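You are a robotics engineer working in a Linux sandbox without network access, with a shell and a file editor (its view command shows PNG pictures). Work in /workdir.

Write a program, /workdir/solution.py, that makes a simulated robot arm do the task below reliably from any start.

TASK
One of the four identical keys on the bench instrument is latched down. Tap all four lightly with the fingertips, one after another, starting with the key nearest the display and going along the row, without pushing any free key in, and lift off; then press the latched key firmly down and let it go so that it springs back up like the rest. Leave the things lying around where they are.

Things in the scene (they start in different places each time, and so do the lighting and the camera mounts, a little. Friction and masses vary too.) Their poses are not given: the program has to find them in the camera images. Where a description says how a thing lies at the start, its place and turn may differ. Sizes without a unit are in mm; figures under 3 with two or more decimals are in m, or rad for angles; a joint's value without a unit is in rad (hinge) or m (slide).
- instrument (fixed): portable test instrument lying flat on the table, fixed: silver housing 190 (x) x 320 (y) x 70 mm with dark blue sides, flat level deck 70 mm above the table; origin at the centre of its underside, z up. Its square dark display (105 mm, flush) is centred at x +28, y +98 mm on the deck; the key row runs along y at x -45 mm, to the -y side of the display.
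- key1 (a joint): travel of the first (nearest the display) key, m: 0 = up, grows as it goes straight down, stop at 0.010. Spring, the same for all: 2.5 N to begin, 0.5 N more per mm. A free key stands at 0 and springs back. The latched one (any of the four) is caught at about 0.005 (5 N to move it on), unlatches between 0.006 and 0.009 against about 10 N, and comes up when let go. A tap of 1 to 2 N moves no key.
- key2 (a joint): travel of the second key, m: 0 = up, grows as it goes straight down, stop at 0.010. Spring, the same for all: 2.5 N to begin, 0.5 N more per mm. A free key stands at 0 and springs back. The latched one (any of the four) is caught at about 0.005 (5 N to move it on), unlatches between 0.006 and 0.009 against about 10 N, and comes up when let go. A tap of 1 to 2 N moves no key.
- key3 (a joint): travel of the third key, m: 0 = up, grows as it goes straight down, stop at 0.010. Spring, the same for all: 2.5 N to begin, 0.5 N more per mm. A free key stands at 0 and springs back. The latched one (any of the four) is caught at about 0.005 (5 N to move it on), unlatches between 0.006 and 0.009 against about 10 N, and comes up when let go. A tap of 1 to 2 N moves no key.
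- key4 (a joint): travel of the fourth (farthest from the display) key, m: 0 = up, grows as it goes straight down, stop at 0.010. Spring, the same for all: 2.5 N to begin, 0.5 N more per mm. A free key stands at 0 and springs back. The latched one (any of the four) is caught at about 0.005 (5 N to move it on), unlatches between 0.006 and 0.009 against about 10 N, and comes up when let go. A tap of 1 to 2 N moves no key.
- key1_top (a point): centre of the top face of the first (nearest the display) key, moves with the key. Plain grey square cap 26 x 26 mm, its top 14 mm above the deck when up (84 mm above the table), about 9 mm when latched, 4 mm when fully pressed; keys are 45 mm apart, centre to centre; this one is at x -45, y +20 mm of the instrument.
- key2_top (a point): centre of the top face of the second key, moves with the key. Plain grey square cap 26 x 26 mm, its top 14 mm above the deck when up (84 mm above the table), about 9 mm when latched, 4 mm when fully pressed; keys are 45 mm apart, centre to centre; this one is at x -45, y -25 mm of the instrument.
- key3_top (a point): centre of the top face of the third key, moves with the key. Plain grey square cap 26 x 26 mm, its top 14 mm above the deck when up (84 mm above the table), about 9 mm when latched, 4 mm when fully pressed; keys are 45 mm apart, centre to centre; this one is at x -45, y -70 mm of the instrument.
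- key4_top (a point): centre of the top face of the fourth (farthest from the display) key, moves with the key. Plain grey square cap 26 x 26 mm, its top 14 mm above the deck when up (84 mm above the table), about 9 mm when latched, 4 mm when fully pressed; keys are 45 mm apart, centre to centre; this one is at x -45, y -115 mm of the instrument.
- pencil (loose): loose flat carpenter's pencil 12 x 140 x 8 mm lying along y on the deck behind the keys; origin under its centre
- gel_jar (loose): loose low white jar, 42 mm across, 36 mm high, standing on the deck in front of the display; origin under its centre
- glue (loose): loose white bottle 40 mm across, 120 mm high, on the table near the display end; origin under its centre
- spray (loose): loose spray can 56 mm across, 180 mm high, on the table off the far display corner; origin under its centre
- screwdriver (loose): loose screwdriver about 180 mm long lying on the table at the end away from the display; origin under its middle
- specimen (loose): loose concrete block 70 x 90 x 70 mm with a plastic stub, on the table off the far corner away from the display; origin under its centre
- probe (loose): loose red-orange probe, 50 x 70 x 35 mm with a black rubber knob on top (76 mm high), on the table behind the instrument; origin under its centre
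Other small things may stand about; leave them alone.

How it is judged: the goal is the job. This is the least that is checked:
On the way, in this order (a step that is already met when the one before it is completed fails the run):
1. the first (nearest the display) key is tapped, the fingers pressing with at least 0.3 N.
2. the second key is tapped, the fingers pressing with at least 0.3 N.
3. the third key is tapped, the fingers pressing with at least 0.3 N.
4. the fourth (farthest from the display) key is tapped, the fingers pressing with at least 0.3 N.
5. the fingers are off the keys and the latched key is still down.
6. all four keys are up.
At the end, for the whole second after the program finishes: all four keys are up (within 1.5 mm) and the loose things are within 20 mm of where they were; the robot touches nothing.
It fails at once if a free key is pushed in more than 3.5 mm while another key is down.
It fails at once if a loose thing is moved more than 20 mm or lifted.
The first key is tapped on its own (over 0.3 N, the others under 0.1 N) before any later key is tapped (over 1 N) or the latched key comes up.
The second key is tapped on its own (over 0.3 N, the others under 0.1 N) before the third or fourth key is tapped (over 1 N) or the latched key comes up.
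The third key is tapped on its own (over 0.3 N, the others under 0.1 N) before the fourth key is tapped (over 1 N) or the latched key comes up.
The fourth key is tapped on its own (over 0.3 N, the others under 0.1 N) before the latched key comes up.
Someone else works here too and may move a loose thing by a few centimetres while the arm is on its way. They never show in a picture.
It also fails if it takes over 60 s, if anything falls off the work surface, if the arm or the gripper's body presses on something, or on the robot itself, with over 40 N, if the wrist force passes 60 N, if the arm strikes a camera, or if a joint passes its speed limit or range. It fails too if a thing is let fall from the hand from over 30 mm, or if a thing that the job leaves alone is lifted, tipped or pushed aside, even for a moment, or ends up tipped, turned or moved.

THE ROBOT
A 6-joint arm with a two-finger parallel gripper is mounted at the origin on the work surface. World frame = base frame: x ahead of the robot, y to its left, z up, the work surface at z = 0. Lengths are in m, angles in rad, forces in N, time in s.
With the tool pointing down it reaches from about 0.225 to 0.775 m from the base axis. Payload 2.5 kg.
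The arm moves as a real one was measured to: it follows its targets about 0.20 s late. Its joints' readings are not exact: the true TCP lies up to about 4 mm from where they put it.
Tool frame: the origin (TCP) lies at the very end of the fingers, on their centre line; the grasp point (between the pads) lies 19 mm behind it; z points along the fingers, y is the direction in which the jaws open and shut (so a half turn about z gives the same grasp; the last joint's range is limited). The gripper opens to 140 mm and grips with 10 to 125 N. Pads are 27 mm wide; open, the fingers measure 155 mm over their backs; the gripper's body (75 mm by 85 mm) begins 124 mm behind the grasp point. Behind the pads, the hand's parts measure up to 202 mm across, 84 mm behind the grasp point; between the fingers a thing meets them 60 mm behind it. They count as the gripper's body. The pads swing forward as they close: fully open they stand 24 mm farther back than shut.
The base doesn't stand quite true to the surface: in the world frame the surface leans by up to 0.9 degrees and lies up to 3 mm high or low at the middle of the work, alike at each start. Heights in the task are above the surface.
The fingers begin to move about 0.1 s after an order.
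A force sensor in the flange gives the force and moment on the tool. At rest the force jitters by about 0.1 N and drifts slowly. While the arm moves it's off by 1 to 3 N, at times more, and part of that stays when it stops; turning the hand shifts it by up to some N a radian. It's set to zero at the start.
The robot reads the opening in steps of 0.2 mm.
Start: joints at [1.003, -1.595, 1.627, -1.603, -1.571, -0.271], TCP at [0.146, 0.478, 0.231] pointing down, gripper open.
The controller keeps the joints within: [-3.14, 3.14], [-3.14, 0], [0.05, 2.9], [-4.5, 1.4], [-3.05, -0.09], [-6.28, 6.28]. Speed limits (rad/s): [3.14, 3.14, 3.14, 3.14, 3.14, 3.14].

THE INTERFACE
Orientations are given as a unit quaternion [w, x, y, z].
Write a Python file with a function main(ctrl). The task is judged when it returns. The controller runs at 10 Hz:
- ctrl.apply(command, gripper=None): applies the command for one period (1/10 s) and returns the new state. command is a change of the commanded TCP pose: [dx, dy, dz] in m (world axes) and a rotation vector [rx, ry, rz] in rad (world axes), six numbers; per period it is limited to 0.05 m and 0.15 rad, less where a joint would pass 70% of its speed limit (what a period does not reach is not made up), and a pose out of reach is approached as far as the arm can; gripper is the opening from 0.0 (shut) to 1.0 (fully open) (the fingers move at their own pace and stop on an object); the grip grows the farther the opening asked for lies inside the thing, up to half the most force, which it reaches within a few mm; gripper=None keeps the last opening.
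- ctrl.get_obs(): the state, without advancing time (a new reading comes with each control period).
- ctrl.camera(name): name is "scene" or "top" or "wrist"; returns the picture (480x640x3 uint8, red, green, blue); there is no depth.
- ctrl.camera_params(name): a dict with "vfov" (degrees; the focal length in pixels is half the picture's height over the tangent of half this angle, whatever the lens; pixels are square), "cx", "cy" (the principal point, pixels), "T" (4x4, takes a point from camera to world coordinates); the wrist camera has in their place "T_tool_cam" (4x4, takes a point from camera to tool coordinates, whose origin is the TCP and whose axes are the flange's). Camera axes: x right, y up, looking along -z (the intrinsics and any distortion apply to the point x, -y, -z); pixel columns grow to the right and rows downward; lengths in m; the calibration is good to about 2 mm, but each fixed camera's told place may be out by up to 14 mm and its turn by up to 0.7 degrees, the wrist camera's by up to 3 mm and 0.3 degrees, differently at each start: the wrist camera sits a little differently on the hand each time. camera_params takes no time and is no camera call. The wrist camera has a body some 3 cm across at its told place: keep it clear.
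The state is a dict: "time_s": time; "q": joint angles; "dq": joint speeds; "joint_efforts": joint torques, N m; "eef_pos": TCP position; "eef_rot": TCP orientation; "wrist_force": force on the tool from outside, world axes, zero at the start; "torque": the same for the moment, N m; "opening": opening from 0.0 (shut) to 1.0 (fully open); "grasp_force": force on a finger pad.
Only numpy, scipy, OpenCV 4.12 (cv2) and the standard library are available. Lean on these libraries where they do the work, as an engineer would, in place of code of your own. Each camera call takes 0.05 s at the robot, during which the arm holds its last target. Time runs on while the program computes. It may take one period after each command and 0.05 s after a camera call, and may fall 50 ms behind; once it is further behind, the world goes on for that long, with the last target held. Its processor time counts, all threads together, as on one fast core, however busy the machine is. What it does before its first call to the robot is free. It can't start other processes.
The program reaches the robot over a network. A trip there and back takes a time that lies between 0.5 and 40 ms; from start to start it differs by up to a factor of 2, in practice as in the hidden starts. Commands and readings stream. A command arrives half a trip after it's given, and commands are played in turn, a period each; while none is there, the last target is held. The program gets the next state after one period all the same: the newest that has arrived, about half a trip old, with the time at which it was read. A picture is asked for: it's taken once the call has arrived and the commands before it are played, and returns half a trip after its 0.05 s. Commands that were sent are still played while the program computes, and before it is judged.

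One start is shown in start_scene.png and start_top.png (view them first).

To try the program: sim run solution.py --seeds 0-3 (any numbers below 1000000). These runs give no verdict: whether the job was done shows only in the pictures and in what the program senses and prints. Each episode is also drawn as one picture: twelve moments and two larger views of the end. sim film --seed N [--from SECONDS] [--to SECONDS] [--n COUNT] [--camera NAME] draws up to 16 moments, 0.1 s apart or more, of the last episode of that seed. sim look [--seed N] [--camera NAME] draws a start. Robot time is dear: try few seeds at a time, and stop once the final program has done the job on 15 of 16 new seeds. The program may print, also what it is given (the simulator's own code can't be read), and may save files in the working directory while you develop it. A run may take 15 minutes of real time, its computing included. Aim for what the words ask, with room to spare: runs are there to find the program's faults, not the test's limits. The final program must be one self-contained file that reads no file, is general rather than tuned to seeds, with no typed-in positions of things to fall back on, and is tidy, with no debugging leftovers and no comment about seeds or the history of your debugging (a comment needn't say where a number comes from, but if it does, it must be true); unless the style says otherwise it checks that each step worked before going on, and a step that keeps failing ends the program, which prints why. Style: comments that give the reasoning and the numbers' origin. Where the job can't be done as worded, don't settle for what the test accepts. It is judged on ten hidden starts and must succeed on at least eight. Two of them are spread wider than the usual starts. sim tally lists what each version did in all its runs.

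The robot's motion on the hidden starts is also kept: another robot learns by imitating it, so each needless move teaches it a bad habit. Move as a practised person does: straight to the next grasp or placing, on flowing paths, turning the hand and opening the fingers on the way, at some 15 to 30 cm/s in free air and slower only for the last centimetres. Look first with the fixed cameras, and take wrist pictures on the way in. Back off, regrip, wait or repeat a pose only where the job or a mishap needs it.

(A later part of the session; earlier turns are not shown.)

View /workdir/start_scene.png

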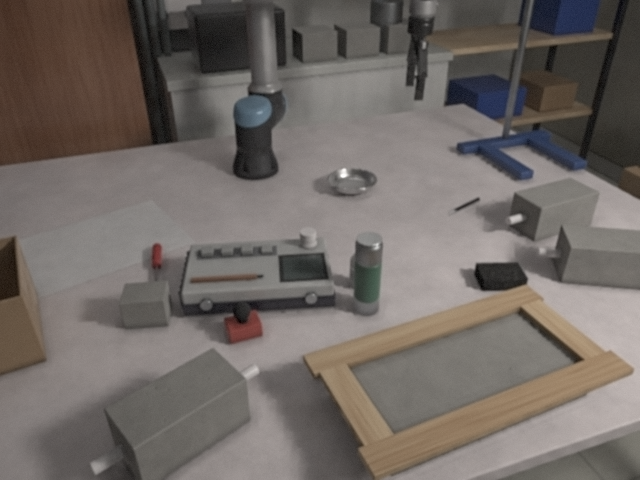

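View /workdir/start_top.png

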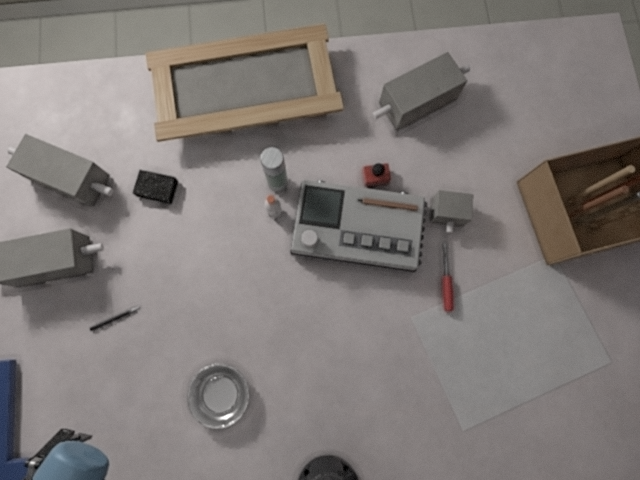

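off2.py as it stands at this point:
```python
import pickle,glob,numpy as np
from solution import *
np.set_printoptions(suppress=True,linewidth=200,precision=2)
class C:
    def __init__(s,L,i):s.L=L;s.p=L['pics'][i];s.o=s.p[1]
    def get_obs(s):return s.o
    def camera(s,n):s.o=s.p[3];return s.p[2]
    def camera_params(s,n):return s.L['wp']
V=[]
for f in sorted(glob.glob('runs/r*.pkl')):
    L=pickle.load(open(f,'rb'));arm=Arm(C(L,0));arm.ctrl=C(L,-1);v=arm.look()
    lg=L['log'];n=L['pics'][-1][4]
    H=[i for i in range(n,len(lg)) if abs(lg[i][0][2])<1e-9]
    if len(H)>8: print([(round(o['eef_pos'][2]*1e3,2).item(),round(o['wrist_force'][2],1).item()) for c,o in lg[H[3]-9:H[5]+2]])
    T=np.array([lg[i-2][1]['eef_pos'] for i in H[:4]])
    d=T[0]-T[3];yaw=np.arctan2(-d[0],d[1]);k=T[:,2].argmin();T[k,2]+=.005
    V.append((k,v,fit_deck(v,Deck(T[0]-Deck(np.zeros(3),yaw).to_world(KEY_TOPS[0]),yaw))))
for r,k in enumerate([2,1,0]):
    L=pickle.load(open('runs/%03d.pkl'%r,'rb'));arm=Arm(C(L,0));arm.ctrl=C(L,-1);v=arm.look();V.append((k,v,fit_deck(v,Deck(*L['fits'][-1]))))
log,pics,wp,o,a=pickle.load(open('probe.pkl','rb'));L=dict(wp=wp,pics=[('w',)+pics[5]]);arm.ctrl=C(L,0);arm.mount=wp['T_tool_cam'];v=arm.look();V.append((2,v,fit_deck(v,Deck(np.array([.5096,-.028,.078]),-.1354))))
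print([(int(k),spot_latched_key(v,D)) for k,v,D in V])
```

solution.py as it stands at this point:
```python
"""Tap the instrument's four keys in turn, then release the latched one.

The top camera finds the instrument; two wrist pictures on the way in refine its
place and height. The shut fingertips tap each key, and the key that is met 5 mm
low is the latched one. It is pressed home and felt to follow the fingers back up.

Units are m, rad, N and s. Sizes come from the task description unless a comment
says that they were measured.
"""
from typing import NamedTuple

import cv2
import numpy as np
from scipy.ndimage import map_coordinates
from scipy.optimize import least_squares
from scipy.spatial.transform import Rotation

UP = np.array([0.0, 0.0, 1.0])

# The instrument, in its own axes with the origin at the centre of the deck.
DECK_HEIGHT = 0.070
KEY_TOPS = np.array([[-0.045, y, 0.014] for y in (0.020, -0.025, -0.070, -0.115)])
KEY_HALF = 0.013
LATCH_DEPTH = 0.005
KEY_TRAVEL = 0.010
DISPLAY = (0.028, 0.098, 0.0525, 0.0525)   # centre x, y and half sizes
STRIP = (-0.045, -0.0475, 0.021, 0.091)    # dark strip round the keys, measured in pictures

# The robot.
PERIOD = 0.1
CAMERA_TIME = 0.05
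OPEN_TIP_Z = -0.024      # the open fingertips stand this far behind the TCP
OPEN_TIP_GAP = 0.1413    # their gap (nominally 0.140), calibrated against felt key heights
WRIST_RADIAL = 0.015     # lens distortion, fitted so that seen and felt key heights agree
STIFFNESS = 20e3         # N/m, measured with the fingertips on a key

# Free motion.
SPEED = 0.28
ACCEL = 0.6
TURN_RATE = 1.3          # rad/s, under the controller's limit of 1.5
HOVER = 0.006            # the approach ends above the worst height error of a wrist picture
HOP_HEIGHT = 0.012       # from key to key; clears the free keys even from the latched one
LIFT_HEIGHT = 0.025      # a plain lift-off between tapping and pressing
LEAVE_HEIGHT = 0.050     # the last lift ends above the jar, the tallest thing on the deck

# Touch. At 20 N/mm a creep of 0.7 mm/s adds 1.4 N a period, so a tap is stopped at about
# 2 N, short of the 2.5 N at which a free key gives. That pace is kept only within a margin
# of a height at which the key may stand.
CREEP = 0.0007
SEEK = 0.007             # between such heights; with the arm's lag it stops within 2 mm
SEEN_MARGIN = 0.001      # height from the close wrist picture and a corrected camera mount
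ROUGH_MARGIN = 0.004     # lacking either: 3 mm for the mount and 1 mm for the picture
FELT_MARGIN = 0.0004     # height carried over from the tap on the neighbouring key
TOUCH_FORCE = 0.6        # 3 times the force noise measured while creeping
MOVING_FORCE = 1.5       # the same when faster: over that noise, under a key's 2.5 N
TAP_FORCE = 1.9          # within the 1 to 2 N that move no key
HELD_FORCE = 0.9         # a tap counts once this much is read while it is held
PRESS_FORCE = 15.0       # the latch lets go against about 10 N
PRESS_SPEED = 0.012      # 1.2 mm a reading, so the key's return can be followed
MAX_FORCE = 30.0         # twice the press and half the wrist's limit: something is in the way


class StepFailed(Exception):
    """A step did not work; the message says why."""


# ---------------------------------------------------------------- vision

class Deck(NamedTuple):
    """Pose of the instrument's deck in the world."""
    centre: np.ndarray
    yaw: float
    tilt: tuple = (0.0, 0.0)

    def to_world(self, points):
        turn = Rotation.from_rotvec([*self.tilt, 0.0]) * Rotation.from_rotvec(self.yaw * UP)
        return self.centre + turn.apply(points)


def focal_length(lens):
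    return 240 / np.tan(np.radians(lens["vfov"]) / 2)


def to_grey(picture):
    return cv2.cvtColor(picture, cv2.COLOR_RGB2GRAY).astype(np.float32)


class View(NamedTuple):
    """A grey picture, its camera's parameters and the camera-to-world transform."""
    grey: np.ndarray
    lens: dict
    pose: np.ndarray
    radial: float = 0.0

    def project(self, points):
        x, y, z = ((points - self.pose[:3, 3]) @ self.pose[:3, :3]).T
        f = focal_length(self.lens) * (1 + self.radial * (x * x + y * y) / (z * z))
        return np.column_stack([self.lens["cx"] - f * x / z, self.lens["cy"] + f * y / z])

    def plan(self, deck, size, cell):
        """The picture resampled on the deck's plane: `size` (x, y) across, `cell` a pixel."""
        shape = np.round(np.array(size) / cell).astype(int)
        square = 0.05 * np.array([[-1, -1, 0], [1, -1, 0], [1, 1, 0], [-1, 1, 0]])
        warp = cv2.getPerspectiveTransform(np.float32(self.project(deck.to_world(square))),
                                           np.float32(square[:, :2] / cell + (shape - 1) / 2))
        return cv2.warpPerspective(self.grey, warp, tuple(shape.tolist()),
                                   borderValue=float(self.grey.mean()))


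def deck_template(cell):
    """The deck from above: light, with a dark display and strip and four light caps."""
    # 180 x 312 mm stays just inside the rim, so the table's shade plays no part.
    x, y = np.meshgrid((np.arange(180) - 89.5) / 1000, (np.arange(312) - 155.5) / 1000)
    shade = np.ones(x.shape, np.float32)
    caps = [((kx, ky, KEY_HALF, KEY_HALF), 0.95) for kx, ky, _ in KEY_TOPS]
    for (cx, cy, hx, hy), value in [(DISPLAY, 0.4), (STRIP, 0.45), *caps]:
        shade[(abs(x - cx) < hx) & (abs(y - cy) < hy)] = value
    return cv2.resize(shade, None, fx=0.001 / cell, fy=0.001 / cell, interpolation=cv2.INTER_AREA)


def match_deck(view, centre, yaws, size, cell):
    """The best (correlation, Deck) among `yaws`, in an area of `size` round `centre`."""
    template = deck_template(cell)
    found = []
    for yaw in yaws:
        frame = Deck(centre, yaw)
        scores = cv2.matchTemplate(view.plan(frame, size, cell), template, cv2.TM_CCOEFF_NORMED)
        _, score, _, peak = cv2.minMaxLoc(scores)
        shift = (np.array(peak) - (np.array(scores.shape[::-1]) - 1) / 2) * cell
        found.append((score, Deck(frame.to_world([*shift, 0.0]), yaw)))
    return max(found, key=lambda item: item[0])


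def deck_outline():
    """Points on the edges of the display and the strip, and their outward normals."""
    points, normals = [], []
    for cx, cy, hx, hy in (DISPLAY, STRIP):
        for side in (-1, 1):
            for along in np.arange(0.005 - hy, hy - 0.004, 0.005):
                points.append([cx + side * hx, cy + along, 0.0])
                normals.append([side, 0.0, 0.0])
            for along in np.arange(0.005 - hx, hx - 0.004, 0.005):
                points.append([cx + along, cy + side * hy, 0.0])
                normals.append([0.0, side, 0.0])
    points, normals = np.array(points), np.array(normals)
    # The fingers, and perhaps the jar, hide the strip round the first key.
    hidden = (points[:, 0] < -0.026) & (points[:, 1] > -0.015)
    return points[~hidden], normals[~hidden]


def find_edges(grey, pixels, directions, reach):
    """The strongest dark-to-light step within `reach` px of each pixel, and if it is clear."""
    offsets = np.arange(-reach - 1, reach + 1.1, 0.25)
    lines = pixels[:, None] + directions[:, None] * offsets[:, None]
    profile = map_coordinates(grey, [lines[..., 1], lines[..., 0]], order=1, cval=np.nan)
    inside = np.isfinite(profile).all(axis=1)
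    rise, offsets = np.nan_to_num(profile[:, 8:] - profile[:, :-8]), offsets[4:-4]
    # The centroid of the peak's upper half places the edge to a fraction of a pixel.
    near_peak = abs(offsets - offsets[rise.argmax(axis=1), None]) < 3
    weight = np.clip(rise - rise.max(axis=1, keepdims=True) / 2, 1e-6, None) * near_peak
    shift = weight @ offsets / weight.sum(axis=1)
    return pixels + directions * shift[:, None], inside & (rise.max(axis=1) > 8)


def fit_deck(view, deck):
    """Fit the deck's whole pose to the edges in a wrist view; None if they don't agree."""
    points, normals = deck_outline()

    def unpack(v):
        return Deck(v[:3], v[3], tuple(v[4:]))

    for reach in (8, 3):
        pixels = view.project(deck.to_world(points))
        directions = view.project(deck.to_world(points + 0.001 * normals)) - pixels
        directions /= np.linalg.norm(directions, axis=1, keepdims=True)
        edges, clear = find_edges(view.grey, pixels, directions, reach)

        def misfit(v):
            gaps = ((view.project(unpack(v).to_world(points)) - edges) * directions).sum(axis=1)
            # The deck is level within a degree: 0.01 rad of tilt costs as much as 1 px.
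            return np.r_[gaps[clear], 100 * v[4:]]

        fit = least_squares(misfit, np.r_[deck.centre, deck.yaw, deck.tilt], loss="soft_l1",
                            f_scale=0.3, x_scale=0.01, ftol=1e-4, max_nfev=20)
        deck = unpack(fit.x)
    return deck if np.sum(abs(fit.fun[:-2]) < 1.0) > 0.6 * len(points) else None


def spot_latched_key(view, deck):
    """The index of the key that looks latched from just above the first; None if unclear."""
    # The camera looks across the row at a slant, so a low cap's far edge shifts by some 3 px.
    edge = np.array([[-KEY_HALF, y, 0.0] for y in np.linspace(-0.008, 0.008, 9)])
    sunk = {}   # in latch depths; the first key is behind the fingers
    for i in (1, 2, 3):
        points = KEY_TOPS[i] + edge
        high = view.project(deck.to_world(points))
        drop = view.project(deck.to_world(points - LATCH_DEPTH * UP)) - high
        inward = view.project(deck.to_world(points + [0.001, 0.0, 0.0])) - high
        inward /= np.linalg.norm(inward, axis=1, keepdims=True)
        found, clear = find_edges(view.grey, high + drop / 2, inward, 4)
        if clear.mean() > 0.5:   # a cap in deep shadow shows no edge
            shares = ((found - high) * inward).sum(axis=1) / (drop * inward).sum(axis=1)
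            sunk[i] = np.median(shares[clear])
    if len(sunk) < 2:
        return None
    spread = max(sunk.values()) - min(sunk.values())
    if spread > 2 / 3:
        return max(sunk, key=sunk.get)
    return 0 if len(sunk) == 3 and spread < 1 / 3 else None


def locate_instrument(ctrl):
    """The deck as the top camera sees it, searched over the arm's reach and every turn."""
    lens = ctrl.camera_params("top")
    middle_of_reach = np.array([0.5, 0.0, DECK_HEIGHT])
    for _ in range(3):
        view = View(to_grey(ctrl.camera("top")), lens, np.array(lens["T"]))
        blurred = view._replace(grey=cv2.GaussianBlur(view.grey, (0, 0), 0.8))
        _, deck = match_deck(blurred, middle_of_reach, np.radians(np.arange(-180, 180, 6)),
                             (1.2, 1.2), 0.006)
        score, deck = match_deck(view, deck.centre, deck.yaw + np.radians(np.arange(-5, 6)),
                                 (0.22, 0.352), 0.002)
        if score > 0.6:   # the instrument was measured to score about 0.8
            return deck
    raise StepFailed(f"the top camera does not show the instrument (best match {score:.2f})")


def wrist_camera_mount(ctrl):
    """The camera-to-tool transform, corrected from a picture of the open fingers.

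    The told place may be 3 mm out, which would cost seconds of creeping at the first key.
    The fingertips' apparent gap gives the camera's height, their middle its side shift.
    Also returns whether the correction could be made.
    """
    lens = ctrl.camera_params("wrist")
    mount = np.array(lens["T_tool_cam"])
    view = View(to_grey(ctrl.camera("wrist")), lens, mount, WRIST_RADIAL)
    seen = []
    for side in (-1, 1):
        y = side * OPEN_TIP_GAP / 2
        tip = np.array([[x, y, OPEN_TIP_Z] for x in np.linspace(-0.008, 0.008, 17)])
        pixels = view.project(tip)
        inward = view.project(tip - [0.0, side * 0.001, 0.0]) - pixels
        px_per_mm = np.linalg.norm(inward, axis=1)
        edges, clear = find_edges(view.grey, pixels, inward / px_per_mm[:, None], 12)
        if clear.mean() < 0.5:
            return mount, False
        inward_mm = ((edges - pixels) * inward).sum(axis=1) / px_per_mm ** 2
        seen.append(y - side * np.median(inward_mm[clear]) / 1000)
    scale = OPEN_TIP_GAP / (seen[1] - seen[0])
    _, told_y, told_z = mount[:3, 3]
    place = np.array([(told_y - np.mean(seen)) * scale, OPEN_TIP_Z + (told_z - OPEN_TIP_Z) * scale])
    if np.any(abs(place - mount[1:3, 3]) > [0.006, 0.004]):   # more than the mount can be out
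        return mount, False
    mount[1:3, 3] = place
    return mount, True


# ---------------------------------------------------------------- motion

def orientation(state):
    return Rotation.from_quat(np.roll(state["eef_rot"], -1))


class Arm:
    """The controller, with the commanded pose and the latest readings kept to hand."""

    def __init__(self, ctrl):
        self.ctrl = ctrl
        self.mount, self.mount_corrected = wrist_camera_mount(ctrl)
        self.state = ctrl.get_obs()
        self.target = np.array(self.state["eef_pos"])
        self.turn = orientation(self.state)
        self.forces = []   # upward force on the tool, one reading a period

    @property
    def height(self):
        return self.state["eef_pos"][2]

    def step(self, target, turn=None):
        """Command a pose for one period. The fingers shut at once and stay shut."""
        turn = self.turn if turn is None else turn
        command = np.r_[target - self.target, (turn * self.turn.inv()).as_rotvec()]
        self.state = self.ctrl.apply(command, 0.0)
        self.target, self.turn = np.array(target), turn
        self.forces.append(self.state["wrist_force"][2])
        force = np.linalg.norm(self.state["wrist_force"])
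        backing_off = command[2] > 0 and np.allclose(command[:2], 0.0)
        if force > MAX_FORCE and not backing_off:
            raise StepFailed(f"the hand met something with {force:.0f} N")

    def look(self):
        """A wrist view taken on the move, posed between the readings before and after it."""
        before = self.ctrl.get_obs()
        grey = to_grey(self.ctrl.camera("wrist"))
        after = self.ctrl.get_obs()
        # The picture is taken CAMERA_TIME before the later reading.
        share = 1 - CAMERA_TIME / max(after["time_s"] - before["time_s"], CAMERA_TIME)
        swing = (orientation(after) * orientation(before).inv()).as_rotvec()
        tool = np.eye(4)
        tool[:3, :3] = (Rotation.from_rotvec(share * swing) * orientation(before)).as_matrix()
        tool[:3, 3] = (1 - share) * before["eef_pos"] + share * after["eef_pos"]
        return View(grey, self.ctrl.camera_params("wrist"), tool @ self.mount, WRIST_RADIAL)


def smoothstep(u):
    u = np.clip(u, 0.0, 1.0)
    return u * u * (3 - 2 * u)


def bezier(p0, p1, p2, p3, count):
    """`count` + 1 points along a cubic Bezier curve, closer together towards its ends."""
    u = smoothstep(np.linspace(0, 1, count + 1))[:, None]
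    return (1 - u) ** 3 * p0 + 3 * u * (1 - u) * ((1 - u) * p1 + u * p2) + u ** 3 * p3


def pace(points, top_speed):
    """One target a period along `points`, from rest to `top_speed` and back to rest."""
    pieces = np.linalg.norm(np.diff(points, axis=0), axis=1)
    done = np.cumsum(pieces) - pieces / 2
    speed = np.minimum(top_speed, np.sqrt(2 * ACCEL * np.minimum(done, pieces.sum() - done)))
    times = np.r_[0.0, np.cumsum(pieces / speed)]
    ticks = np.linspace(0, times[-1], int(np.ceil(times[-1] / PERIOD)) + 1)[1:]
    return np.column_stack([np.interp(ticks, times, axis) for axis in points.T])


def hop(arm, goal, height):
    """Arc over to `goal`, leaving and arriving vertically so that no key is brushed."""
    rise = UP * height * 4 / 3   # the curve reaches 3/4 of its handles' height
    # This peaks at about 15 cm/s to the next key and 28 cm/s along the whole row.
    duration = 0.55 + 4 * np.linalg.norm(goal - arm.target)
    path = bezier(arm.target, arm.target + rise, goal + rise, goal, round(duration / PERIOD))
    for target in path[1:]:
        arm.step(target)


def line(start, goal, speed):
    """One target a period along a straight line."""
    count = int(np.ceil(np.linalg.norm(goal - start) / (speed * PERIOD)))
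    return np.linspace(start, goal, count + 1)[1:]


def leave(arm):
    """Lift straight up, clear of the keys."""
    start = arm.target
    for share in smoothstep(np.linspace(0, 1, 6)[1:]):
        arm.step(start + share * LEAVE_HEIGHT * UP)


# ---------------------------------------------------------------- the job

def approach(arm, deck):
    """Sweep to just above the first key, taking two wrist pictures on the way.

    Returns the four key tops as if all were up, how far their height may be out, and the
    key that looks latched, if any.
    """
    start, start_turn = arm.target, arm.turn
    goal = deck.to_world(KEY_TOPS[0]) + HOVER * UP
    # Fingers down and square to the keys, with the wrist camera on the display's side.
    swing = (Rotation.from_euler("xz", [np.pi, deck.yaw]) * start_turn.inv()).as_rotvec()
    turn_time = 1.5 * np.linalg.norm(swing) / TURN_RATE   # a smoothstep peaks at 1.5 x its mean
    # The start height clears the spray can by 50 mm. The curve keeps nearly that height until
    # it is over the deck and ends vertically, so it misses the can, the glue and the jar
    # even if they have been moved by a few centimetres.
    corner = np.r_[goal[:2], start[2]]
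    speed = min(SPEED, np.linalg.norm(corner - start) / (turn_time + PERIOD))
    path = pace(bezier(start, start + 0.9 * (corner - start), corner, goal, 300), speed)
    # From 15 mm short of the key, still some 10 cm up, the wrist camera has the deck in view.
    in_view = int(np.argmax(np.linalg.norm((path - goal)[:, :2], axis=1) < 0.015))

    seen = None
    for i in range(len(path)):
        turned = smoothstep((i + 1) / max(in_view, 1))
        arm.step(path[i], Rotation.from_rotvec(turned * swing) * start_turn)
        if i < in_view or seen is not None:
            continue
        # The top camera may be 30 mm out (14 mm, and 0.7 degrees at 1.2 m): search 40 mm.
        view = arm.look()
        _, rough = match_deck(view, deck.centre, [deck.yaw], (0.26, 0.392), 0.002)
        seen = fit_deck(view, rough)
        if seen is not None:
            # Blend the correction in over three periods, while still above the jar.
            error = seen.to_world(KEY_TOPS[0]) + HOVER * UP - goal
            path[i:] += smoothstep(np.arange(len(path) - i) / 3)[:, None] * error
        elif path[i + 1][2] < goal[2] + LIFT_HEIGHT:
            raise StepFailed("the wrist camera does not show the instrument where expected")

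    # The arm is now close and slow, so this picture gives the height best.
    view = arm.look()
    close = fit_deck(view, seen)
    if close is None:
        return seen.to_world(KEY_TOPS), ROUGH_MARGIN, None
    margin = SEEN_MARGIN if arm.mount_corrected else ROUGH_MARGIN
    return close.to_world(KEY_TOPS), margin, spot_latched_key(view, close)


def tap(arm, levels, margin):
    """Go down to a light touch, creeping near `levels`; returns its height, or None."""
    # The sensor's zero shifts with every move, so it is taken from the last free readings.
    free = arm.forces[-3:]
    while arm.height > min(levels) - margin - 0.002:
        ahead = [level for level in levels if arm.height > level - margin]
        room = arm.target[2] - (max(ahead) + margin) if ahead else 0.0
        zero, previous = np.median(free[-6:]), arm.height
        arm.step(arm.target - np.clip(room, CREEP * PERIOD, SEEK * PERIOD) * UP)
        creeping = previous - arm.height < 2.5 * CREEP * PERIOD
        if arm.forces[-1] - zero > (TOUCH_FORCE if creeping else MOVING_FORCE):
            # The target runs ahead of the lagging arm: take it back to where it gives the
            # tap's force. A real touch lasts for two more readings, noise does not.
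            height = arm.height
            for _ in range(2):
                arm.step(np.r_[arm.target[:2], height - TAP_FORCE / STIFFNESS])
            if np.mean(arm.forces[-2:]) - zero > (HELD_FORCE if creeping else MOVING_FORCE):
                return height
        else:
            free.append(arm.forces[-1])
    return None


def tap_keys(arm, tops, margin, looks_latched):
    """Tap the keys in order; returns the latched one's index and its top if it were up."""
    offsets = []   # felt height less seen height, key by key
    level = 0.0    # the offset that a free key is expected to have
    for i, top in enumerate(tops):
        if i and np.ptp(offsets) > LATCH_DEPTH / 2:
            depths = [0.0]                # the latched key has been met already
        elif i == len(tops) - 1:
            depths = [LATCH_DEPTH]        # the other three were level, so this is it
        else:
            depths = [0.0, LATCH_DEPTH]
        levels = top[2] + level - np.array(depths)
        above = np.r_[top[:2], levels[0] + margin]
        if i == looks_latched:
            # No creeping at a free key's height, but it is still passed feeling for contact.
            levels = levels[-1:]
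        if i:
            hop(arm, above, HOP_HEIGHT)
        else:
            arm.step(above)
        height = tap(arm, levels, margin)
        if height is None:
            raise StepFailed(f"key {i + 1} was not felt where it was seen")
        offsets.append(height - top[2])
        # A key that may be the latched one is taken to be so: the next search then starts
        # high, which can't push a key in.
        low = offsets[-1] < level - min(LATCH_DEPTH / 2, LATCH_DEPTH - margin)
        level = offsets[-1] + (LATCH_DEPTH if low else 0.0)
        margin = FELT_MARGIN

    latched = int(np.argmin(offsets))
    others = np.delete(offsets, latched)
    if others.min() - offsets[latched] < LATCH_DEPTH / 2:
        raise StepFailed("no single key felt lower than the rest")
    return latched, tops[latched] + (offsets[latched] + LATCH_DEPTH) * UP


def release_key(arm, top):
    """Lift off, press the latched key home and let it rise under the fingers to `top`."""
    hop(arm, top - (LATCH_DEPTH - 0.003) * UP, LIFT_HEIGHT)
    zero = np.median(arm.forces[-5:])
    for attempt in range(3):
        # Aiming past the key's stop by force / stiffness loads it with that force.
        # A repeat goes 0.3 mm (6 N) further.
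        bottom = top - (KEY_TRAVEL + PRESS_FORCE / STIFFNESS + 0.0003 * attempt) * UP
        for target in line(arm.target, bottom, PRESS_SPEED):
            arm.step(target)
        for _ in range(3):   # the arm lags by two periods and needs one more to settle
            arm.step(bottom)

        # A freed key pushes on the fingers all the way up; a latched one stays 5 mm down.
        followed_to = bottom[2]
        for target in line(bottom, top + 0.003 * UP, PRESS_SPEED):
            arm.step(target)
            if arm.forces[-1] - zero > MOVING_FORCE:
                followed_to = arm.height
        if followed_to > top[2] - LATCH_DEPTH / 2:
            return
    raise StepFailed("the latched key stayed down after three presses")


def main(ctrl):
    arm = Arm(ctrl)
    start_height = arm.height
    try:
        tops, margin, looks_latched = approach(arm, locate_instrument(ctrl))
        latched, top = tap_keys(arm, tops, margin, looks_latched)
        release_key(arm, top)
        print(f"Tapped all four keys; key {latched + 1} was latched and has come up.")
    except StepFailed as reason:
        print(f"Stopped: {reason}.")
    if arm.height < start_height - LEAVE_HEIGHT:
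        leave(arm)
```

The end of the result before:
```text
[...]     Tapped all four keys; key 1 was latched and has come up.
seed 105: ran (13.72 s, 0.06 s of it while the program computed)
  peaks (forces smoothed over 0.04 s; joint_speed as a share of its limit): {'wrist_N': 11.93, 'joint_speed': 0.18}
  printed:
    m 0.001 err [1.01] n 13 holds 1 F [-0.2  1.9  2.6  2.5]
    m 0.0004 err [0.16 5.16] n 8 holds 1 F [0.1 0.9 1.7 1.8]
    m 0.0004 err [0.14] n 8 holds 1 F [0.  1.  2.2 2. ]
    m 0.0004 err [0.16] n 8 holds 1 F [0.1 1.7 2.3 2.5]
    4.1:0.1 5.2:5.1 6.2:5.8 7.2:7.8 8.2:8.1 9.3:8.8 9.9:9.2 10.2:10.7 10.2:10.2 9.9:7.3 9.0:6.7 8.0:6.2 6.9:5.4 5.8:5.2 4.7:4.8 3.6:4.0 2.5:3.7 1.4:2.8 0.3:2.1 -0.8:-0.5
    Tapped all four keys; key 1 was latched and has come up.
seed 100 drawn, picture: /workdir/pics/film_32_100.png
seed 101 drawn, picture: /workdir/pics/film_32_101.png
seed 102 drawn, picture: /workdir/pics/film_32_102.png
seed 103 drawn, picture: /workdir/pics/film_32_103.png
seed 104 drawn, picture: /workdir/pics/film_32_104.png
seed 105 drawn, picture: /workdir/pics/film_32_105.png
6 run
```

```bash
cd /workdir; sed -n 1,62p solution.py; sed -n '/^class Arm/,/^def smoothstep/p;/^def tap(/,$p' solution.py; awk 'length>100' solution.py
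```

View /workdir/pics/film_32_105.png

```text
"""Tap the instrument's four keys in turn, then release the latched one.

The top camera finds the instrument; two wrist pictures on the way in refine its
place and height. The shut fingertips tap each key, and the key that is met 5 mm
low is the latched one. It is pressed home and felt to follow the fingers back up.

Units are m, rad, N and s. Sizes come from the task description unless a comment
says that they were measured.
"""
from typing import NamedTuple

import cv2
import numpy as np
from scipy.ndimage import map_coordinates
from scipy.optimize import least_squares
from scipy.spatial.transform import Rotation

UP = np.array([0.0, 0.0, 1.0])

# The instrument, in its own axes with the origin at the centre of the deck.
DECK_HEIGHT = 0.070
KEY_TOPS = np.array([[-0.045, y, 0.014] for y in (0.020, -0.025, -0.070, -0.115)])
KEY_HALF = 0.013
LATCH_DEPTH = 0.005
KEY_TRAVEL = 0.010
DISPLAY = (0.028, 0.098, 0.0525, 0.0525)   # centre x, y and half sizes
STRIP = (-0.045, -0.0475, 0.021, 0.091)    # dark strip round the keys, measured in pictures

# The robot.
PERIOD = 0.1
CAMERA_TIME = 0.05
OPEN_TIP_Z = -0.024      # the open fingertips stand this far behind the TCP
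OPEN_TIP_GAP = 0.1413    # their gap (nominally 0.140), calibrated against felt key heights
WRIST_RADIAL = 0.015     # lens distortion, fitted so that seen and felt key heights agree
STIFFNESS = 20e3         # N/m, measured with the fingertips on a key

# Free motion.
SPEED = 0.28
ACCEL = 0.6
TURN_RATE = 1.3          # rad/s, under the controller's limit of 1.5
HOVER = 0.006            # the approach ends above the worst height error of a wrist picture
HOP_HEIGHT = 0.012       # from key to key; clears the free keys even from the latched one
LIFT_HEIGHT = 0.025      # a plain lift-off between tapping and pressing
LEAVE_HEIGHT = 0.050     # the last lift ends above the jar, the tallest thing on the deck

# Touch. At 20 N/mm a creep of 0.7 mm/s adds 1.4 N a period, so a tap is stopped at about
# 2 N, short of the 2.5 N at which a free key gives. That pace is kept only within a margin
# of a height at which the key may stand.
CREEP = 0.0007
SEEK = 0.007             # between such heights; with the arm's lag it stops within 2 mm
SEEN_MARGIN = 0.001      # height from the close wrist picture and a corrected camera mount
ROUGH_MARGIN = 0.004     # lacking either: 3 mm for the mount and 1 mm for the picture
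FELT_MARGIN = 0.0004     # height carried over from the tap on the neighbouring key
TOUCH_FORCE = 0.6        # 3 times the force noise measured while creeping
MOVING_FORCE = 1.5       # the same when faster: over that noise, under a key's 2.5 N
TAP_FORCE = 1.9          # within the 1 to 2 N that move no key
HELD_FORCE = 0.9         # a tap counts once this much is read while it is held
PRESS_FORCE = 15.0       # the latch lets go against about 10 N
PRESS_SPEED = 0.012      # 1.2 mm a reading, so the key's return can be followed
MAX_FORCE = 30.0         # twice the press and half the wrist's limit: something is in the way


class Arm:
    """The controller, with the commanded pose and the latest readings kept to hand."""

    def __init__(self, ctrl):
        self.ctrl = ctrl
        self.mount, self.mount_corrected = wrist_camera_mount(ctrl)
        self.state = ctrl.get_obs()
        self.target = np.array(self.state["eef_pos"])
        self.turn = orientation(self.state)
        self.forces = []   # upward force on the tool, one reading a period

    @property
    def height(self):
        return self.state["eef_pos"][2]

    def step(self, target, turn=None):
        """Command a pose for one period. The fingers shut at once and stay shut."""
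        turn = self.turn if turn is None else turn
        command = np.r_[target - self.target, (turn * self.turn.inv()).as_rotvec()]
        self.state = self.ctrl.apply(command, 0.0)
        self.target, self.turn = np.array(target), turn
        self.forces.append(self.state["wrist_force"][2])
        force = np.linalg.norm(self.state["wrist_force"])
        backing_off = command[2] > 0 and np.allclose(command[:2], 0.0)
        if force > MAX_FORCE and not backing_off:
            raise StepFailed(f"the hand met something with {force:.0f} N")

    def look(self):
        """A wrist view taken on the move, posed between the readings before and after it."""
        before = self.ctrl.get_obs()
        grey = to_grey(self.ctrl.camera("wrist"))
        after = self.ctrl.get_obs()
        # The picture is taken CAMERA_TIME before the later reading.
        share = 1 - CAMERA_TIME / max(after["time_s"] - before["time_s"], CAMERA_TIME)
        swing = (orientation(after) * orientation(before).inv()).as_rotvec()
        tool = np.eye(4)
        tool[:3, :3] = (Rotation.from_rotvec(share * swing) * orientation(before)).as_matrix()
        tool[:3, 3] = (1 - share) * before["eef_pos"] + share * after["eef_pos"]
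        return View(grey, self.ctrl.camera_params("wrist"), tool @ self.mount, WRIST_RADIAL)


def smoothstep(u):
def tap(arm, levels, margin):
    """Go down to a light touch, creeping near `levels`; returns its height, or None."""
    # The sensor's zero shifts with every move, so it is taken from the last free readings.
    free = arm.forces[-3:]
    while arm.height > min(levels) - margin - 0.002:
        ahead = [level for level in levels if arm.height > level - margin]
        room = arm.target[2] - (max(ahead) + margin) if ahead else 0.0
        zero, previous = np.median(free[-6:]), arm.height
        arm.step(arm.target - np.clip(room, CREEP * PERIOD, SEEK * PERIOD) * UP)
        creeping = previous - arm.height < 2.5 * CREEP * PERIOD
        if arm.forces[-1] - zero > (TOUCH_FORCE if creeping else MOVING_FORCE):
            # The target runs ahead of the lagging arm: take it back to where it gives the
            # tap's force. A real touch lasts for two more readings, noise does not.
            height = arm.height
            for _ in range(2):
                arm.step(np.r_[arm.target[:2], height - TAP_FORCE / STIFFNESS])
            if np.mean(arm.forces[-2:]) - zero > (HELD_FORCE if creeping else MOVING_FORCE):
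                return height
        else:
            free.append(arm.forces[-1])
    return None


def tap_keys(arm, tops, margin, looks_latched):
    """Tap the keys in order; returns the latched one's index and its top if it were up."""
    offsets = []   # felt height less seen height, key by key
    level = 0.0    # the offset that a free key is expected to have
    for i, top in enumerate(tops):
        if i and np.ptp(offsets) > LATCH_DEPTH / 2:
            depths = [0.0]                # the latched key has been met already
        elif i == len(tops) - 1:
            depths = [LATCH_DEPTH]        # the other three were level, so this is it
        else:
            depths = [0.0, LATCH_DEPTH]
        levels = top[2] + level - np.array(depths)
        above = np.r_[top[:2], levels[0] + margin]
        if i == looks_latched:
            # No creeping at a free key's height, but it is still passed feeling for contact.
            levels = levels[-1:]
        if i:
            hop(arm, above, HOP_HEIGHT)
        else:
            arm.step(above)
        height = tap(arm, levels, margin)
        if height is None:
            raise StepFailed(f"key {i + 1} was not felt where it was seen")
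        offsets.append(height - top[2])
        # A key that may be the latched one is taken to be so: the next search then starts
        # high, which can't push a key in.
        low = offsets[-1] < level - min(LATCH_DEPTH / 2, LATCH_DEPTH - margin)
        level = offsets[-1] + (LATCH_DEPTH if low else 0.0)
        margin = FELT_MARGIN

    latched = int(np.argmin(offsets))
    others = np.delete(offsets, latched)
    if others.min() - offsets[latched] < LATCH_DEPTH / 2:
        raise StepFailed("no single key felt lower than the rest")
    return latched, tops[latched] + (offsets[latched] + LATCH_DEPTH) * UP


def release_key(arm, top):
    """Lift off, press the latched key home and let it rise under the fingers to `top`."""
    hop(arm, top - (LATCH_DEPTH - 0.003) * UP, LIFT_HEIGHT)
    zero = np.median(arm.forces[-5:])
    for attempt in range(3):
        # Aiming past the key's stop by force / stiffness loads it with that force.
        # A repeat goes 0.3 mm (6 N) further.
        bottom = top - (KEY_TRAVEL + PRESS_FORCE / STIFFNESS + 0.0003 * attempt) * UP
        for target in line(arm.target, bottom, PRESS_SPEED):
            arm.step(target)
        for _ in range(3):   # the arm lags by two periods and needs one more to settle
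            arm.step(bottom)

        # A freed key pushes on the fingers all the way up; a latched one stays 5 mm down.
        followed_to = bottom[2]
        for target in line(bottom, top + 0.003 * UP, PRESS_SPEED):
            arm.step(target)
            if arm.forces[-1] - zero > MOVING_FORCE:
                followed_to = arm.height
        if followed_to > top[2] - LATCH_DEPTH / 2:
            return
    raise StepFailed("the latched key stayed down after three presses")


def main(ctrl):
    arm = Arm(ctrl)
    start_height = arm.height
    try:
        tops, margin, looks_latched = approach(arm, locate_instrument(ctrl))
        latched, top = tap_keys(arm, tops, margin, looks_latched)
        release_key(arm, top)
        print(f"Tapped all four keys; key {latched + 1} was latched and has come up.")
    except StepFailed as reason:
        print(f"Stopped: {reason}.")
    if arm.height < start_height - LEAVE_HEIGHT:
        leave(arm)
```

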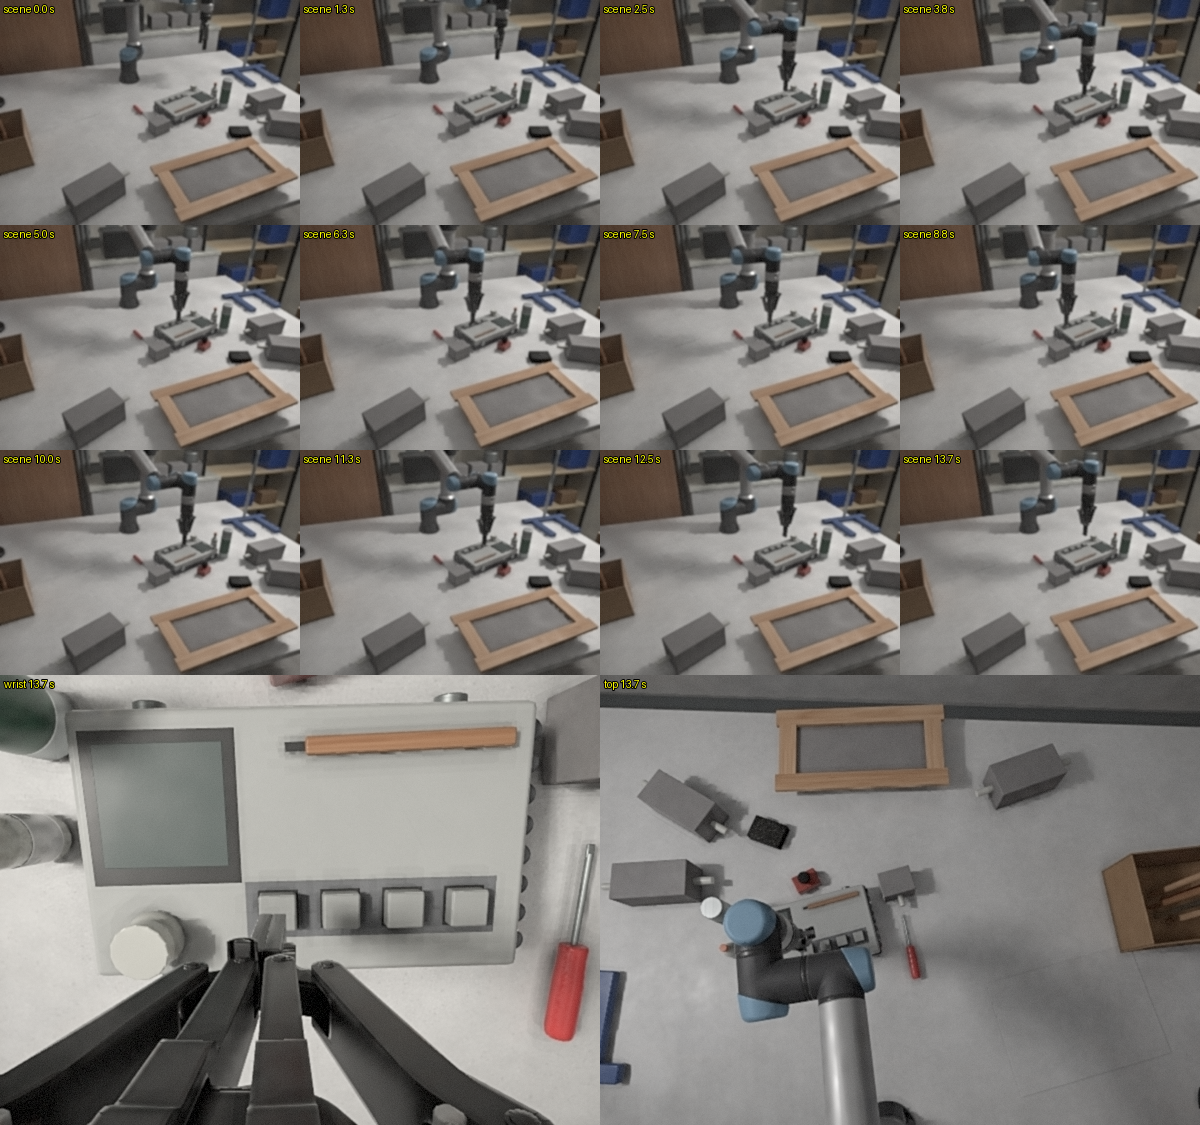

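```bash
cd /workdir; cat > off3.py <<'E'
import pickle,numpy as np
from solution import *
Y=np.radians(np.arange(-180,180,6));M=np.array([.5,0,.07])
def loc(v):
    _,d=match_deck(v._replace(grey=cv2.GaussianBlur(v.grey,(0,0),.8)),M,Y,(1.2,1.2),.006)
    return match_deck(v,d.centre,d.yaw+np.radians(np.arange(-5,6)),(.22,.352),.002)+(_,)
for i in range(12):
    d=pickle.load(open('data/s%d.pkl'%i,'rb'));v=View(to_grey(d['top']),d['top_p'],d['top_p']['T']);s,D,c=loc(v)
    def mask(r):
        m=np.zeros((480,640),np.uint8);cv2.fillPoly(m,[v.project(D.to_world([[r[0]+a*r[2],r[1]+b*r[3],0] for a,b in((-1,-1),(1,-1),(1,1),(-1,1))])).round().astype(np.int32)],1);return m>0
    deck=v.grey[mask((.02,-.05,.02,.05))].mean();o=[]
    for w in(.3,.6):
        g=v.grey.copy();m=mask(DISPLAY);g[m]+=w*(deck-g[m]);s2,D2,_=loc(v._replace(grey=g));o.append((round(s2,2),bool(np.linalg.norm(D2.centre-D.centre)<.01)))
    g=v.grey.copy();g[mask((0,0,.1,.17))]=deck;r=loc(v._replace(grey=g))
    print(i,'true',round(c,2),round(s,2),'glare',o,'best false',round(r[2],2),round(r[0],2))
E
python3 off3.py
```

```text
0 true 0.84 0.87 glare [(0.8, True), (0.71, False)] best false 0.71 0.71
1 true 0.8 0.82 glare [(0.72, True), (0.65, False)] best false 0.68 0.65
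2 true 0.83 0.86 glare [(0.79, True), (0.7, False)] best false 0.72 0.7
3 true 0.81 0.85 glare [(0.78, True), (0.69, False)] best false 0.7 0.69
4 true 0.78 0.83 glare [(0.74, True), (0.64, False)] best false 0.66 0.64
5 true 0.82 0.82 glare [(0.72, True), (0.69, False)] best false 0.71 0.69
6 true 0.78 0.81 glare [(0.72, True), (0.65, False)] best false 0.67 0.65
7 true 0.77 0.84 glare [(0.7, False), (0.7, False)] best false 0.72 0.7
8 true 0.84 0.85 glare [(0.77, True), (0.66, False)] best false 0.67 0.66
9 true 0.85 0.85 glare [(0.79, True), (0.71, False)] best false 0.73 0.71
10 true 0.84 0.86 glare [(0.79, True), (0.68, False)] best false 0.71 0.68
11 true 0.76 0.84 glare [(0.67, False), (0.67, False)] best false 0.68 0.67
```

```bash
cd /workdir; cat > edit.py <<'E'
s=open('solution.py').read()
def rep(a,b):
    global s
    assert s.count(a)==1,a
    s=s.replace(a,b)
rep('''    found = []
''','''    # The key row is scored on its own as well, or any dark block would pass for the display.
    # Its part of the template is the strip with 9 mm of deck round it.
    middle = np.array(template.shape[::-1]) / 2 + np.array(STRIP[:2]) / cell
    half = (np.array(STRIP[2:]) + 0.009) / cell
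    (x0, y0), (x1, y1) = np.round([middle - half, middle + half]).astype(int)
    found = []
''')
rep('''        scores = cv2.matchTemplate(view.plan(frame, size, cell), template, cv2.TM_CCOEFF_NORMED)
''','''        plan = view.plan(frame, size, cell)
        whole = cv2.matchTemplate(plan, template, cv2.TM_CCOEFF_NORMED)
        row = cv2.matchTemplate(plan, template[y0:y1, x0:x1], cv2.TM_CCOEFF_NORMED)
        scores = (whole + row[y0:y0 + whole.shape[0], x0:x0 + whole.shape[1]]) / 2
''')
rep('''            if np.mean(arm.forces[-2:]) - zero > (HELD_FORCE if creeping else MOVING_FORCE):
''','''            held = np.mean(arm.forces[-2:]) - zero
            if held > (HELD_FORCE if creeping else MOVING_FORCE):
                print(f"Tap of {held:.1f} N at a height of {1000 * height:.1f} mm.")
''')
open('solution.py','w').write(s)
E
python3 edit.py; time python3 off3.py
cat > off4.py <<'E'
exec(open('off2.py').read().split('for r,k in')[0].replace('if len(H)>8','if 0'))
rng=np.random.default_rng(0)
for f,(k,_,D) in zip(sorted(glob.glob('runs/r*.pkl')),V):
    L=pickle.load(open(f,'rb'));arm=Arm(C(L,0));arm.ctrl=C(L,2);v=arm.look();o=[]
    for j in range(6):
        s,r=match_deck(v,np.r_[D.centre[:2]+rng.uniform(-.03,.03,2),.07],[D.yaw+rng.uniform(-.035,.035)],(.26,.392),.002);F=fit_deck(v,r)
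        o.append(np.nan if F is None else 1e3*np.linalg.norm(F.to_world(KEY_TOPS[0])-D.to_world(KEY_TOPS[0])))
    print(len(L['pics']),round(s,2),np.array(o))
E
python3 off4.py
```

```text
0 true 0.86 0.87 glare [(0.84, True), (0.75, True)] best false 0.45 0.37
1 true 0.69 0.76 glare [(0.71, True), (0.61, True)] best false 0.44 0.45
2 true 0.81 0.86 glare [(0.82, True), (0.73, True)] best false 0.49 0.51
3 true 0.79 0.84 glare [(0.8, True), (0.71, True)] best false 0.44 0.4
4 true 0.79 0.82 glare [(0.78, True), (0.7, True)] best false 0.47 0.42
5 true 0.81 0.81 glare [(0.77, True), (0.67, True)] best false 0.49 0.51
6 true 0.73 0.8 glare [(0.76, True), (0.67, True)] best false 0.43 0.38
7 true 0.76 0.86 glare [(0.82, True), (0.75, True)] best false 0.47 0.52
8 true 0.83 0.83 glare [(0.79, True), (0.71, True)] best false 0.43 0.44
9 true 0.85 0.86 glare [(0.82, True), (0.73, True)] best false 0.49 0.45
10 true 0.82 0.85 glare [(0.82, True), (0.73, True)] best false 0.46 0.43
11 true 0.77 0.83 glare [(0.79, True), (0.71, True)] best false 0.49 0.44
4 0.79 [1.19 1.23 1.2  1.19 1.21 1.2 ]
4 0.72 [1.18 1.21 1.22 1.21 1.19 1.2 ]
4 0.71 [3.41 3.39 3.4  3.4  3.4  3.38]
4 0.76 [2.76 2.75 2.74 2.78 2.76 2.79]
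4 0.72 [1.42 1.49 1.45 1.44 1.42 1.42]
4 0.69 [1.3  1.31 1.32 1.3  1.3  1.3 ]
4 0.72 [1.08 1.08 1.11 1.08 1.12 1.08]
4 0.75 [1.78 1.79 1.78 1.78 1.78 1.78]
4 0.82 [1.61 1.62 1.61 1.62 1.63 1.62]
4 0.73 [1.05 1.08 1.04 1.03 1.05 1.05]
4 0.73 [1.34 1.35 1.36 1.36 1.39 1.36]
4 0.8 [2.06 2.05 2.1  2.09 2.06 2.07]
4 0.79 [5.12 5.12 5.15 5.12 5.13 5.12]
4 0.76 [1.28 1.31 1.3  1.28 1.28 1.28]
4 0.73 [2.96 2.95 2.96 2.95 2.96 2.95]
4 0.73 [2.81 2.89 2.88 2.82 2.82 2.82]

real	0m10.474s
user	0m10.516s
sys	0m0.129s
```

```bash
cd /workdir; sed -i 's/range(6)/range(1)/; s/np.array(o))/1e3*(F.to_world(KEY_TOPS[0])-D.to_world(KEY_TOPS[0])),round(L["pics"][2][3]["time_s"]-L["pics"][2][1]["time_s"],3))/' off4.py; python3 off4.py
```

```text
4 0.7 [ 0.09  0.81 -0.88] 0.058
4 0.7 [ 0.45  0.81 -0.83] 0.058
4 0.75 [ 2.05 -0.09 -2.71] 0.067
4 0.73 [ 1.45 -0.49 -2.27] 0.067
4 0.72 [ 0.14  0.61 -1.28] 0.058
4 0.75 [ 0.2   0.68 -1.09] 0.058
4 0.67 [ 0.13  0.58 -0.9 ] 0.058
4 0.78 [ 0.19  1.3  -1.21] 0.058
4 0.75 [ 1.42  0.03 -0.85] 0.058
4 0.75 [ 0.41  0.54 -0.8 ] 0.058
4 0.72 [-0.16  0.9  -1.  ] 0.058
4 0.79 [ 1.16 -0.48 -1.63] 0.067
4 0.76 [ 4.39 -1.09 -2.41] 0.058
4 0.77 [ 0.7   0.77 -0.74] 0.058
4 0.79 [ 1.04 -0.62 -2.69] 0.067
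4 0.76 [ 2.07 -0.89 -1.7 ] 0.067
```

```bash
cd /workdir; cat > off5.py <<'E'
exec(open('off2.py').read().split('for r,k in')[0].replace('if len(H)>8','if 0')+"""    p=L['pics'][-1];q=L['pics'][2]
    print(round((T[0,2]-V[-1][2].to_world(KEY_TOPS[0])[2])*1e3,2),np.array([p[3]['time_s']-p[1]['time_s'],q[3]['time_s']-q[1]['time_s'],p[3]['eef_pos'][2]-p[1]['eef_pos'][2],arm.mount[2,3]+.2245])*1e3,T[0])
""")
E
python3 off5.py | sort -g
```

```text
-0.92 [58.3  58.4  -4.99  0.44] [0.49 0.15 0.09]
-0.83 [58.4  58.3  -4.96 -2.92] [0.45 0.12 0.09]
-0.59 [58.3  58.4  -5.14  0.22] [0.51 0.06 0.09]
-0.29 [58.3  58.4  -5.3   2.32] [0.51 0.01 0.09]
-0.15 [58.3  66.7  -5.4   1.27] [ 0.6  -0.05  0.09]
-0.13 [58.3  66.7  -5.16 -0.3 ] [ 0.62 -0.11  0.09]
-0.12 [58.3  58.4  -5.24 -2.33] [0.51 0.15 0.09]
-0.06 [58.3  58.4  -4.99  2.33] [ 0.43 -0.06  0.09]
-0.01 [58.3  58.4  -5.01 -1.01] [ 0.53 -0.03  0.09]
0.22 [58.3  58.3  -5.18 -0.91] [0.46 0.16 0.09]
0.32 [58.3  58.4  -5.    0.99] [0.48 0.23 0.09]
0.42 [66.7  66.6  -5.94  0.74] [0.44 0.09 0.09]
0.55 [66.7  66.6  -5.62  0.33] [0.54 0.14 0.09]
0.7 [66.7  58.3  -5.65  0.55] [ 0.46 -0.12  0.09]
0.98 [66.6  66.7  -5.54  0.62] [0.45 0.22 0.09]
1.17 [58.3  58.4  -5.44 -0.03] [0.6  0.06 0.09]
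```

```bash
cd /workdir; cat > edit.py <<'E'
s=open('solution.py').read()
def rep(a,b):
    global s
    assert s.count(a)==1,a
    s=s.replace(a,b)
rep('''        # The picture is taken CAMERA_TIME before the later reading.
        share = 1 - CAMERA_TIME / max(after["time_s"] - before["time_s"], CAMERA_TIME)
''','''        # The readings lie CAMERA_TIME and a network trip apart; the picture is put half a
        # trip after the first.
        share = (1 - CAMERA_TIME / max(after["time_s"] - before["time_s"], CAMERA_TIME)) / 2
''')
rep('0.1413 ','0.1411 ')
rep('HOVER = 0.006 ','HOVER = 0.008 ')
rep('# the instrument was measured to score about 0.8','# measured: the instrument scores about 0.8, other things 0.5')
open('solution.py','w').write(s)
E
python3 edit.py; python3 off5.py | sort -g | cut -d' ' -f1 | xargs; sim run solution.py --seeds 200-207
```

```text
-0.99 -0.89 -0.68 -0.39 -0.25 -0.21 -0.21 -0.14 -0.09 -0.04 0.13 0.14 0.25 0.29 0.57 1.07
seed 200: ran (13.69 s, 0.05 s of it while the program computed)
  peaks (forces smoothed over 0.04 s; joint_speed as a share of its limit): {'wrist_N': 11.56, 'joint_speed': 0.2}
  printed:
    Tap of 2.0 N at a height of 90.9 mm.
    Tap of 1.9 N at a height of 90.6 mm.
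    Tap of 1.7 N at a height of 85.4 mm.
    Tap of 1.8 N at a height of 90.1 mm.
    Tapped all four keys; key 3 was latched and has come up.
seed 201: ran (15.96 s)
  peaks (forces smoothed over 0.04 s; joint_speed as a share of its limit): {'wrist_N': 12.53, 'joint_speed': 0.22}
  printed:
    Tap of 1.8 N at a height of 89.9 mm.
    Tap of 1.9 N at a height of 84.8 mm.
    Tap of 1.8 N at a height of 89.7 mm.
    Tap of 2.2 N at a height of 89.6 mm.
    Tapped all four keys; key 2 was latched and has come up.
seed 202: ran (14.72 s, 0.07 s of it while the program computed)
  peaks (forces smoothed over 0.04 s; joint_speed as a share of its limit): {'wrist_N': 11.22, 'joint_speed': 0.21}
  printed:
    Tap of 1.4 N at a height of 90.1 mm.
    Tap of 1.5 N at a height of 89.9 mm.
    Tap of 1.5 N at a height of 89.6 mm.
    Tap of 1.9 N at a height of 84.5 mm.
    Tapped all four keys; key 4 was latched and has come up.
seed 203: ran (15.62 s, 0.07 s of it while the program computed)
  peaks (forces smoothed over 0.04 s; joint_speed as a share of its limit): {'wrist_N': 9.62, 'joint_speed': 0.21}
  printed:
    Tap of 1.2 N at a height of 83.2 mm.
    Tap of 1.5 N at a height of 88.1 mm.
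    Tap of 1.5 N at a height of 88.0 mm.
    Tap of 1.8 N at a height of 87.9 mm.
    Tapped all four keys; key 1 was latched and has come up.
seed 204: ran (15.58 s, 0.05 s of it while the program computed)
  peaks (forces smoothed over 0.04 s; joint_speed as a share of its limit): {'wrist_N': 13.48, 'joint_speed': 0.21}
  printed:
    Tap of 1.8 N at a height of 89.8 mm.
    Tap of 2.0 N at a height of 89.8 mm.
    Tap of 2.3 N at a height of 84.8 mm.
    Tap of 2.3 N at a height of 89.8 mm.
    Tapped all four keys; key 3 was latched and has come up.
seed 205: ran (15.36 s)
  peaks (forces smoothed over 0.04 s; joint_speed as a share of its limit): {'wrist_N': 12.62, 'joint_speed': 0.22}
  printed:
    Tap of 1.8 N at a height of 90.5 mm.
    Tap of 1.9 N at a height of 85.2 mm.
    Tap of 2.2 N at a height of 89.8 mm.
    Tap of 2.1 N at a height of 89.6 mm.
    Tapped all four keys; key 2 was latched and has come up.
seed 206: ran (14.74 s)
  peaks (forces smoothed over 0.04 s; joint_speed as a share of its limit): {'wrist_N': 9.66, 'joint_speed': 0.21}
  printed:
    Tap of 1.2 N at a height of 88.5 mm.
    Tap of 1.4 N at a height of 88.2 mm.
    Tap of 1.7 N at a height of 87.9 mm.
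    Tap of 1.1 N at a height of 82.8 mm.
    Tapped all four keys; key 4 was latched and has come up.
seed 207: ran (14.92 s, 0.06 s of it while the program computed)
  peaks (forces smoothed over 0.04 s; joint_speed as a share of its limit): {'wrist_N': 10.35, 'joint_speed': 0.19}
  printed:
    Tap of 1.6 N at a height of 90.1 mm.
    Tap of 1.6 N at a height of 89.8 mm.
    Tap of 1.6 N at a height of 84.6 mm.
    Tap of 1.9 N at a height of 89.3 mm.
    Tapped all four keys; key 3 was latched and has come up.
seed 200 drawn, picture: /workdir/pics/film_40_200.png
seed 201 drawn, picture: /workdir/pics/film_40_201.png
seed 202 drawn, picture: /workdir/pics/film_40_202.png
seed 203 drawn, picture: /workdir/pics/film_40_203.png
seed 204 drawn, picture: /workdir/pics/film_40_204.png
seed 205 drawn, picture: /workdir/pics/film_40_205.png
seed 206 drawn, picture: /workdir/pics/film_40_206.png
seed 207 drawn, picture: /workdir/pics/film_40_207.png
8 run
```

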